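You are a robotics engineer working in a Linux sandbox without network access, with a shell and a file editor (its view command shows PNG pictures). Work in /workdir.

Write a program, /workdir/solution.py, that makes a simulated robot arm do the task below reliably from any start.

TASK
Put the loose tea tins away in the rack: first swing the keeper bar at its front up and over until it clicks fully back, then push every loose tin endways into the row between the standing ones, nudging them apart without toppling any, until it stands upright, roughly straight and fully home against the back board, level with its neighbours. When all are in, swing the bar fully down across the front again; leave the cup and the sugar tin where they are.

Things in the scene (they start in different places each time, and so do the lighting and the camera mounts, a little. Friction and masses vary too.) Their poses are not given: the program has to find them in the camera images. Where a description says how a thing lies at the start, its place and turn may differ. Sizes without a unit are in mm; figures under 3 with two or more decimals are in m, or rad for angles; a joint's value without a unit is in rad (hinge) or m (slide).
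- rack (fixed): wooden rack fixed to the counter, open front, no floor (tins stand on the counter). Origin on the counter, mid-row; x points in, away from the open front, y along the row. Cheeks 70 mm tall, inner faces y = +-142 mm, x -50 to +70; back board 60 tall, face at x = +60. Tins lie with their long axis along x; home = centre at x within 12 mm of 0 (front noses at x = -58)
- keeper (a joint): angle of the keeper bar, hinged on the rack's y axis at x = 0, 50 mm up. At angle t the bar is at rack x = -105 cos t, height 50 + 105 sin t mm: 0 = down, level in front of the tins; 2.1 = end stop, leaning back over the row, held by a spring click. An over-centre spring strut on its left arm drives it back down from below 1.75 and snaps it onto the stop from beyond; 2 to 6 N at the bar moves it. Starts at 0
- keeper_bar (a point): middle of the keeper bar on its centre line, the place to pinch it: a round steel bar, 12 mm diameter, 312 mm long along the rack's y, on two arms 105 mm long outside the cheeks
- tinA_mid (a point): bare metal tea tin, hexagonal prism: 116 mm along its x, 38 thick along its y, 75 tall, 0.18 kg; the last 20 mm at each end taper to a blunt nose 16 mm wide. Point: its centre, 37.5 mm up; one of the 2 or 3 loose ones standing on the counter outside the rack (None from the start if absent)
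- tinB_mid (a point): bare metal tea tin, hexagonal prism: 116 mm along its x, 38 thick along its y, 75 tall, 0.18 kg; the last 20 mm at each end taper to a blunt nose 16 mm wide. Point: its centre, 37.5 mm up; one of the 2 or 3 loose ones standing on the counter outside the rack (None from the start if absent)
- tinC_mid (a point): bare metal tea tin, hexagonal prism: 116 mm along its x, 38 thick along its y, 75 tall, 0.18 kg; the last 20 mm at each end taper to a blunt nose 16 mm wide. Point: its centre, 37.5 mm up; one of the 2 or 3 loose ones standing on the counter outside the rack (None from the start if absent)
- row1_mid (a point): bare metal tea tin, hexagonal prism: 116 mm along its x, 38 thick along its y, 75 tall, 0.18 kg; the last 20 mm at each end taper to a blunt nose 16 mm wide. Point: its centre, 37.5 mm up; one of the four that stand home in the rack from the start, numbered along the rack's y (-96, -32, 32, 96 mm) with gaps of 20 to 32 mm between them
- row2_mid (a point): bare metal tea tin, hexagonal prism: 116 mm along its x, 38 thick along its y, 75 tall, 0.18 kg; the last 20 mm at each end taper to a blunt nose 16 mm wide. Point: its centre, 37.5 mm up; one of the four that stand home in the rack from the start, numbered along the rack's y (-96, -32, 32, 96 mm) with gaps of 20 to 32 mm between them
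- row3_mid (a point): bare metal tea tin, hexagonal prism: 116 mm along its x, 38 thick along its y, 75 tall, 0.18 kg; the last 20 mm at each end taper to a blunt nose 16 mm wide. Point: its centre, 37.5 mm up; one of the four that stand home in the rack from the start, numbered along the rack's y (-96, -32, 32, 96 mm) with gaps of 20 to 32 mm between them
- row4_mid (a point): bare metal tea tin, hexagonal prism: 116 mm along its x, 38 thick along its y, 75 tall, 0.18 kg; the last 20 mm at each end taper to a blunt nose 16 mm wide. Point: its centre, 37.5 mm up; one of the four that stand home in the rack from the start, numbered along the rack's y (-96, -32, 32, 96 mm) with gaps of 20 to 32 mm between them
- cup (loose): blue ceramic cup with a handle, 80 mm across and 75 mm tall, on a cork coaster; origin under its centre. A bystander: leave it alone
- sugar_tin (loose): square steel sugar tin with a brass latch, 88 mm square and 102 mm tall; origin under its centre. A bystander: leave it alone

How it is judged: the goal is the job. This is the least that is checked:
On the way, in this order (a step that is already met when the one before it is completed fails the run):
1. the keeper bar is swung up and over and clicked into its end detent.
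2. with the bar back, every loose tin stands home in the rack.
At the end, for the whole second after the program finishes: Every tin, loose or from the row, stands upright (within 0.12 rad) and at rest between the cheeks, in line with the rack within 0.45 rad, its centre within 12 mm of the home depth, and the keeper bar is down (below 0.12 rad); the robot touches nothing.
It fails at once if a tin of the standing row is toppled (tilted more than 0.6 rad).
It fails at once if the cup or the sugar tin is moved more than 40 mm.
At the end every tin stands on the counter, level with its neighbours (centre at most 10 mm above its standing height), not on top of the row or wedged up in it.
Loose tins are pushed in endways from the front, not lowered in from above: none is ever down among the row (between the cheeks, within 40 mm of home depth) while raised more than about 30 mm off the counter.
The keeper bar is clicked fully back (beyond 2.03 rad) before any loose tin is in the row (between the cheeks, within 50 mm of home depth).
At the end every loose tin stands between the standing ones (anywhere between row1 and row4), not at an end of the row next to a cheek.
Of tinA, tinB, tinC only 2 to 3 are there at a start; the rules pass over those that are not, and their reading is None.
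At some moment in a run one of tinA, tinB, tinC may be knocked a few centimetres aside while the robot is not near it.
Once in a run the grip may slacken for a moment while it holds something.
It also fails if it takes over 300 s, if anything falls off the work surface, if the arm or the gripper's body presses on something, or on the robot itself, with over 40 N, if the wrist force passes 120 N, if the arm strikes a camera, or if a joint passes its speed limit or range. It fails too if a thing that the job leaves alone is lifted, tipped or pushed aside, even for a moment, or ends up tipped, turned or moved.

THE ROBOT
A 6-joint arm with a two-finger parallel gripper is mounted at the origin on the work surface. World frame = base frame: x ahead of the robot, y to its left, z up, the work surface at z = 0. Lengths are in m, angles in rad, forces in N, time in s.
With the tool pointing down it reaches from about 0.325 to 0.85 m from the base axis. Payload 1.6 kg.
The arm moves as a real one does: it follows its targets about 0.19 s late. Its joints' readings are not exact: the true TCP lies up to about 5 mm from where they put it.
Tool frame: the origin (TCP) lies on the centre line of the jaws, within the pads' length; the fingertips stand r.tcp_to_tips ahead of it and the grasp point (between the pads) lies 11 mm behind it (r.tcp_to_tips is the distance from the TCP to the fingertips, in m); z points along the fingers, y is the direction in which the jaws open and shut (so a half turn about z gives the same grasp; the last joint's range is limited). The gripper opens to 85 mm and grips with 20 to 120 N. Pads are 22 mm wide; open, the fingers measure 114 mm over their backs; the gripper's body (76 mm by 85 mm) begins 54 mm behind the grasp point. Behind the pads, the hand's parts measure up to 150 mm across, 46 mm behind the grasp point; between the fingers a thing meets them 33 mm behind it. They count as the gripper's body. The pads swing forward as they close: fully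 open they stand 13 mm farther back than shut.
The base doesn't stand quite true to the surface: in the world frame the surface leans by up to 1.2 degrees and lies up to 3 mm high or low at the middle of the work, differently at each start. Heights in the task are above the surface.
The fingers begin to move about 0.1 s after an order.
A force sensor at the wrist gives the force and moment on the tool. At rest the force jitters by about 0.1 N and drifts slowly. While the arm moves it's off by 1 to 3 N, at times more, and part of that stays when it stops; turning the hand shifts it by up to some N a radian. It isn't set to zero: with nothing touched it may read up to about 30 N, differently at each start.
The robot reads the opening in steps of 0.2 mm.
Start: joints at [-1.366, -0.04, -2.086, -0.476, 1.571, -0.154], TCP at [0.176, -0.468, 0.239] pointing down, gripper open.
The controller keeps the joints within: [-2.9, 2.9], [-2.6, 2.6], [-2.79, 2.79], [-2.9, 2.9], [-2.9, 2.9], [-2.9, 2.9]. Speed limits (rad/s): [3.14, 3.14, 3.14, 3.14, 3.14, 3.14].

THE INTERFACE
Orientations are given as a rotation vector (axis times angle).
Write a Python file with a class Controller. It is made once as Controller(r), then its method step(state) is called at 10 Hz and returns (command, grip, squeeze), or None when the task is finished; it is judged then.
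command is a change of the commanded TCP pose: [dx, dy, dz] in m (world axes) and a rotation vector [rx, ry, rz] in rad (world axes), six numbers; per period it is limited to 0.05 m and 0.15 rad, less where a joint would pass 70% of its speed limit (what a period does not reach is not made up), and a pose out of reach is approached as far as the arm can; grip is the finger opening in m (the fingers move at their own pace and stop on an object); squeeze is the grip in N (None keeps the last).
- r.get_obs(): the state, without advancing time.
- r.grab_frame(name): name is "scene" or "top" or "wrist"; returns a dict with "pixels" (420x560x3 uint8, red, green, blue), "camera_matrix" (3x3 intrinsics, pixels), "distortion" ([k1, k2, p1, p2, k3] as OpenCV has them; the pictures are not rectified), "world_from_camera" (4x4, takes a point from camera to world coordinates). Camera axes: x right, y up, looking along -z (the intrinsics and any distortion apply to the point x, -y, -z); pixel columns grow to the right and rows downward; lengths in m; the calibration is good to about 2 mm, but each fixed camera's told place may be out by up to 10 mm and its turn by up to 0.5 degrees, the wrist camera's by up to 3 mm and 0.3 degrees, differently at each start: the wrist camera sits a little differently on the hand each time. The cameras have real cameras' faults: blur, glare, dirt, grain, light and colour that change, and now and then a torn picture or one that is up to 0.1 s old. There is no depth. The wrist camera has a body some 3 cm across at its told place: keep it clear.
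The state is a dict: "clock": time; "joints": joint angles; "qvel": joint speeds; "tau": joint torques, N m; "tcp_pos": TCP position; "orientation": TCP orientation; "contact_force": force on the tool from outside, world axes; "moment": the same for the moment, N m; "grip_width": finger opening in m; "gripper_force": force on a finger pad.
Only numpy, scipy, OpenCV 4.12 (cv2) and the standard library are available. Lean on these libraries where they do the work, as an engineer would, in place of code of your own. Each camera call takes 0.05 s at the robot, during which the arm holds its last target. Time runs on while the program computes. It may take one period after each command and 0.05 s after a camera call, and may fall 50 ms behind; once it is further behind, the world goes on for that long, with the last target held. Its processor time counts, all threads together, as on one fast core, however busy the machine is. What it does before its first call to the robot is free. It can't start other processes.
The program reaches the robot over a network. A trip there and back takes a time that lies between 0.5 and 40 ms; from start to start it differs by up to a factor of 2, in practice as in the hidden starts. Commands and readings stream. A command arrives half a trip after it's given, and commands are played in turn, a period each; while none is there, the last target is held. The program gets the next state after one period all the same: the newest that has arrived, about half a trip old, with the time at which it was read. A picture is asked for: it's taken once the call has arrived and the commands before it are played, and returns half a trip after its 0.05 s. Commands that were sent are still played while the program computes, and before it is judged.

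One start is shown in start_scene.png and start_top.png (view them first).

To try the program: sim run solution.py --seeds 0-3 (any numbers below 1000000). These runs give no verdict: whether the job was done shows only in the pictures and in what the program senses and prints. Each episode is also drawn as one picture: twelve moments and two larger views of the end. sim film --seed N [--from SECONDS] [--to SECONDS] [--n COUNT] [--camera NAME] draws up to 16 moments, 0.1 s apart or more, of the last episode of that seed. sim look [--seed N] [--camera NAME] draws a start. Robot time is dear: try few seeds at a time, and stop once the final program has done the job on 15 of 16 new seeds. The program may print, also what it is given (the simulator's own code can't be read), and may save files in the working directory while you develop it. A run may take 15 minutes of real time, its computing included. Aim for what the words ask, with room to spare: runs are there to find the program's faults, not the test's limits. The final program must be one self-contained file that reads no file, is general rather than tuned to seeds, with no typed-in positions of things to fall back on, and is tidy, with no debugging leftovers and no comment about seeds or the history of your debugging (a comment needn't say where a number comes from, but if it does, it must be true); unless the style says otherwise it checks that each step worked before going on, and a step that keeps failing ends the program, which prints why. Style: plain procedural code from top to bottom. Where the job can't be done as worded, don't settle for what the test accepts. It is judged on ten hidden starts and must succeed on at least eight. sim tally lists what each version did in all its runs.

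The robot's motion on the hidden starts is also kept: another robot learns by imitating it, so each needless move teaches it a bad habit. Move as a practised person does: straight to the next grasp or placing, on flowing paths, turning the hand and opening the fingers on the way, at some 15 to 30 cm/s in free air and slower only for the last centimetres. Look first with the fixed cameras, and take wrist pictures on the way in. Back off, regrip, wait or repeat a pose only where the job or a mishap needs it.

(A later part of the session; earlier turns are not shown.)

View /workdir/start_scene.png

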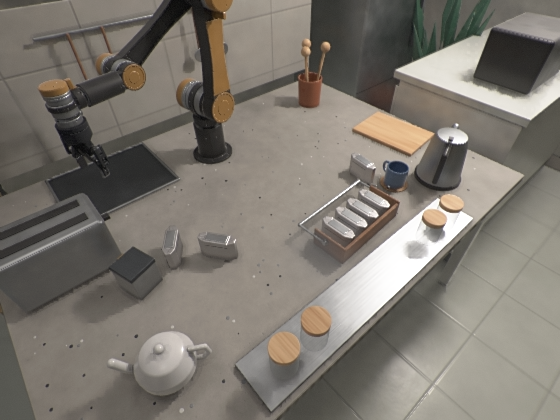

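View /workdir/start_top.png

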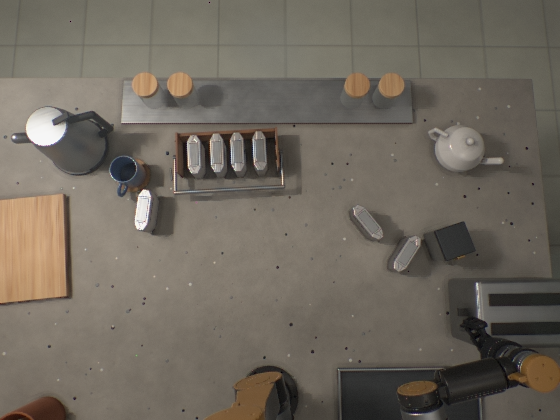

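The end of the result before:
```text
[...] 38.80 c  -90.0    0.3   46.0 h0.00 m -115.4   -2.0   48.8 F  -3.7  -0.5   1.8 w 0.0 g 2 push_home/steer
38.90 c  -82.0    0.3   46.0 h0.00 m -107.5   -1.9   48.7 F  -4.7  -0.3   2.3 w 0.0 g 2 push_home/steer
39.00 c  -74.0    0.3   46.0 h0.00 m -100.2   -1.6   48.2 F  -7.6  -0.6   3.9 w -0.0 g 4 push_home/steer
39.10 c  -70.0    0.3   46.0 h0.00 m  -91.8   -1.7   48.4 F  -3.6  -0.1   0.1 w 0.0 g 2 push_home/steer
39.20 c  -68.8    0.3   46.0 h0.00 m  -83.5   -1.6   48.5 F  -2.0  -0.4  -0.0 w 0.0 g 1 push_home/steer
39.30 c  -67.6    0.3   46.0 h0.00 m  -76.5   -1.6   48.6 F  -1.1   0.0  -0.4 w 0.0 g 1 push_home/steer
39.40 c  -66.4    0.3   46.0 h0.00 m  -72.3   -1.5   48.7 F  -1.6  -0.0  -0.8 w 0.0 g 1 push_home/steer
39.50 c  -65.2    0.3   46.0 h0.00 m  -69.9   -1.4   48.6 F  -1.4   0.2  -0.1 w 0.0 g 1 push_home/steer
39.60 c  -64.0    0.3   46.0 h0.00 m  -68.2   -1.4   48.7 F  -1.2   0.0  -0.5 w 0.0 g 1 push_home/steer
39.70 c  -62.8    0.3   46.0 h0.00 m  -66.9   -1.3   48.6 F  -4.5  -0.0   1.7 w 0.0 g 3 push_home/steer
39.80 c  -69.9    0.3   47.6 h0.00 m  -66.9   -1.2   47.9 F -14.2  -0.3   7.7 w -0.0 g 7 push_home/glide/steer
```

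```bash
cd /workdir/dev; cat > dips.py <<'E'
import sys
from c import *
for s in sys.argv[1:]:
    log,fr,w=run(s);f0=log[0][0]['contact_force']
    out=[]
    for i in range(3,len(log)):
        st,q,g,n=log[i];p=log[i-1][0]
        if g==0 and ('carry' in n or n.endswith('swing_bar')) and st['gripper_force']<.75*p['gripper_force']:
            out.append((round(st['clock'],1),n[-20:],[(round(l[0]['gripper_force']),round(l[0]['grip_width']*1e3,1)) for l in log[i-1:i+7]]))
    pk={}
    for st,q,g,n in log:
        k=next((a for a in ('open_keeper','close_keeper','carry','push_home','fetch') if a in n),'other')
        pk[k]=max(pk.get(k,0),round(np.linalg.norm(st['contact_force']-f0)))
    print(s,pk,out)
E
python3 dips.py 0 1 5 7 12; sed -n '/^def plan_slot/,/^def hand_for_tin/p' main.py; wc -l main.py
```

```text
0 {'open_keeper': 31, 'other': 5, 'fetch': 9, 'carry': 10, 'push_home': 28, 'close_keeper': 13} []
1 {'open_keeper': 54, 'other': 9, 'fetch': 2, 'carry': 17, 'push_home': 24, 'close_keeper': 50} [(7.5, 'ove_keeper/swing_bar', [(20, 11.3), (12, 11.5), (12, 11.5), (26, 11.2), (25, 11.2), (25, 11.2), (25, 11.2), (25, 11.2)])]
5 {'open_keeper': 34, 'other': 2, 'fetch': 2, 'carry': 13, 'push_home': 32, 'close_keeper': 35} [(5.7, 'ove_keeper/swing_bar', [(28, 11.2), (10, 11.9), (10, 11.9), (29, 11.2), (29, 11.2), (29, 11.2), (30, 11.2), (31, 11.2)])]
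7 {'open_keeper': 53, 'other': 4, 'fetch': 2, 'carry': 13, 'push_home': 123} [(7.3, 'ove_keeper/swing_bar', [(25, 11.2), (9, 11.7), (9, 11.7), (27, 11.2), (27, 11.2), (27, 11.2), (28, 11.2), (28, 11.2)])]
12 {'open_keeper': 75, 'other': 3, 'fetch': 2, 'carry': 14, 'push_home': 22, 'close_keeper': 22} [(12.8, 'carry_in', [(82, 36.9), (54, 37.2), (53, 37.2), (86, 36.9), (86, 36.9), (86, 36.9), (86, 36.9), (86, 36.9)])]
def plan_slot(world, tin, count_to_come):
    """Where a tin goes: (gap number, index in the row, y at which its nose enters, final y)."""
    side = to_local(world.rack, tin)[1]
    gap = min(world.gaps, key=lambda g: (g == 1, (1 - g) * side))
    index = gap + 1 + sum(g not in world.gaps for g in range(gap))
    left, right = world.row[index - 1], world.row[index]
    # Leave room on either side for the tins that are there and those still to come.
    to_come = sorted(set(world.gaps) - {gap}, key=lambda g: g == 1)[:count_to_come]
    before = index + sum(g < gap for g in to_come)
    after = len(world.row) - index + sum(g > gap for g in to_come)
    free = CHEEK_Y - TIN_WIDTH / 2 - 0.009
    final = np.clip((left[1] + right[1]) / 2, before * TIN_WIDTH - free, free - after * TIN_WIDTH)
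    noses = [t[1] - TIN_HALF * np.sin(t[3]) for t in (left, right)]
    play = max((noses[1] - noses[0]) / 2 - NOSE_WIDTH - 0.010, 0)
    return gap, index, np.clip(final, np.mean(noses) - play, np.mean(noses) + play), final


def hand_for_tin(world, x, y, lift, hold):
890 main.py
```

```bash
cd /workdir/dev; cat > ov.py <<'E'
from c import run
import main
from main import *
main.print=lambda *a:None
def show(s,t,pose,mode):
    log,fr,w=run(s);tt,n,f=min([x for x in fr if x[1]=='wrist'],key=lambda x:abs(x[0]-t))
    st,q,_,_=min(log,key=lambda l:abs(l[0]['clock']-tt))
    arm=SimpleNamespace(robot=SimpleNamespace(grab_frame=lambda n:f),state=st,pose=q)
    F=picture(arm,'wrist');L=F['light'];im=cv2.cvtColor(np.uint8(255*(L-L.min())/np.ptp(L)),cv2.COLOR_GRAY2BGR)
    if mode=='tin': P=[look_at_tin(arm,np.array(pose),.03)]
    if mode=='hand': P=[fit_tin(F,hand_over(measured_pose(arm),GRIP_BACK,-.052),0,(12,6,3,2))[0]]
    for p in P:
        print(p)
        for u in project(F,to_world(p,at_height(LID_POINTS,TIN_HEIGHT))): cv2.circle(im,tuple(np.int32(u.round())),1,(0,0,255),-1)
    return im
I=[show(5,19.8,[.542,.245,-.007,-.55],'tin'),show(5,20.1,[.542,.245,-.007,-.55],'tin'),show(5,21.5,0,'hand'),show(12,10.5,[.3226,-.3116,-.002,-1.29],'tin'),show(12,10.8,[.3226,-.3116,-.002,-1.29],'tin'),show(1,22.4,0,'hand')]
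cv2.imwrite('../m.png',np.vstack([np.hstack(I[:3]),np.hstack(I[3:])]))
E
python3 ov.py
```

View /workdir/m.png

```bash
cd /workdir/dev; grep -n '^def \|^class \|^# --' main.py
```

```text
[ 0.5421  0.2449 -0.0047 -0.545 ]
[ 0.5383  0.2468 -0.0119 -0.5523]
[ 0.5428  0.2408 -0.0102 -0.5213]
[ 0.3226 -0.3116 -0.0023 -1.2873]
[ 0.3225 -0.311  -0.0037 -1.2795]
[ 0.4944 -0.333  -0.0025 -0.7221]
```

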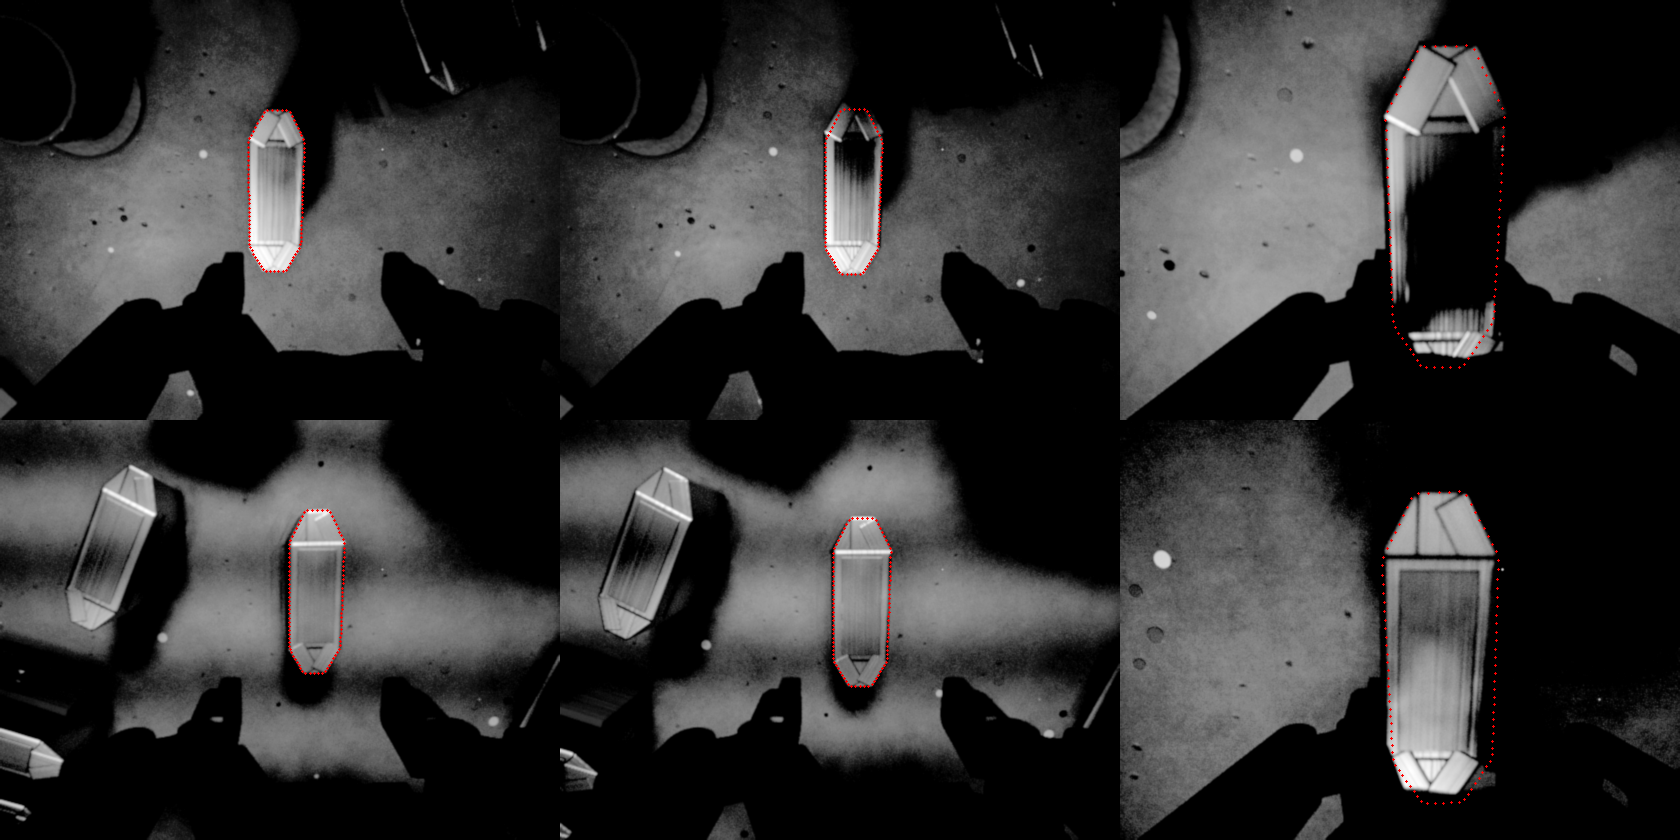

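```text
46:class Failure(Exception):
50:# ---------------------------------------------------------------- geometry
52:def turn(points, angle):
57:def wrap(angle, period=2 * np.pi):
61:def to_world(pose, points):
67:def to_local(pose, points):
72:def distance_to(pose, goal):
76:def at_height(points, z):
80:def outline(polygon, step):
91:def circle(radius):
96:def box(x0, x1, y0, y1):
100:# ------------------------------------------------------------------ vision
102:def project(frame, points):
117:def picture(arm, camera, count=1):
134:def sample(image, pixels):
138:def find_shape(frame, polygon, window, half, angles, cell, image="light", signed=True):
169:def find_lids(frame, around, half, angles, cell):
178:def fit_edges(frame, place, points, normals, spread, reaches):
218:def fit_tin(frame, pose, height_spread, reaches=(6, 3, 2)):
226:def likeness(frame, pose):
239:def scan_for_tins(frame):
255:def find_row(tins):
268:def find_bystanders(top, side):
280:def survey(arm):
298:def change_frame(pose, old, new):
303:def in_rack(world, pose):
307:def adopt_rack(world, rack):
316:def look_at_row(arm, world, rack):
339:def look_at_tin(arm, pose, reach):
349:def update_loose(arm, world, held=None):
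369:def inside_rack(rack, tin, front):
374:def update_row(arm, world):
399:# ---------------------------------------------------------------- planning
404:def distance_map(polygons):
411:def obstacle_maps(world, others):
422:def clearance(distances, hands, shape):
435:def hand_over(pose, forward, z, heading=0.0):
440:def curves(start, end, pulls, runs, turns, count):
452:def plan_carry(start, end, low_map, high_map):
477:def plan_slot(world, tin, count_to_come):
494:def hand_for_tin(world, x, y, lift, hold):
499:def grasp_room(hand, low_map, high_map):
503:def choose_tin(arm, world):
525:def way_along(path):
529:def rounded(path):
538:def way_to_row(world, start, end):
555:# ------------------------------------------------------------------ motion
557:def hand_rotation(heading):
561:def measured_pose(arm):
566:def command(arm, pose):
575:def stopping_speed(distance):
580:def steer(arm, goal, speed):
589:def glide(arm, goal, speed, blend=0.0003):
595:def timed(path, speeds):
610:def wait(arm, periods):
615:def pinch(arm, width, squeeze):
626:def holding(arm, width):
630:def let_go(arm, opening, clear):
639:def force(arm, world):
645:def come_down(arm, pose, hand_at, look):
675:def descend(arm, goal):
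685:def rise(arm, world, blend=0.03):
689:# --------------------------------------------------------------- the steps
691:def hand_at_bar(rack, angle, above=0.0):
696:def swing_bar(arm, world, start, stop):
726:def move_keeper(arm, world, start, stop):
740:def open_keeper(arm, world):
750:def close_keeper(arm, world):
757:def fetch(arm, world, pose):
782:def look_in_hand(arm, depth):
791:def carry_in(arm, world, hold, entry, final):
813:def turn3(v, a):
817:def push_home(arm, world, x, y):
845:def do_job(arm):
875:class Controller:
```

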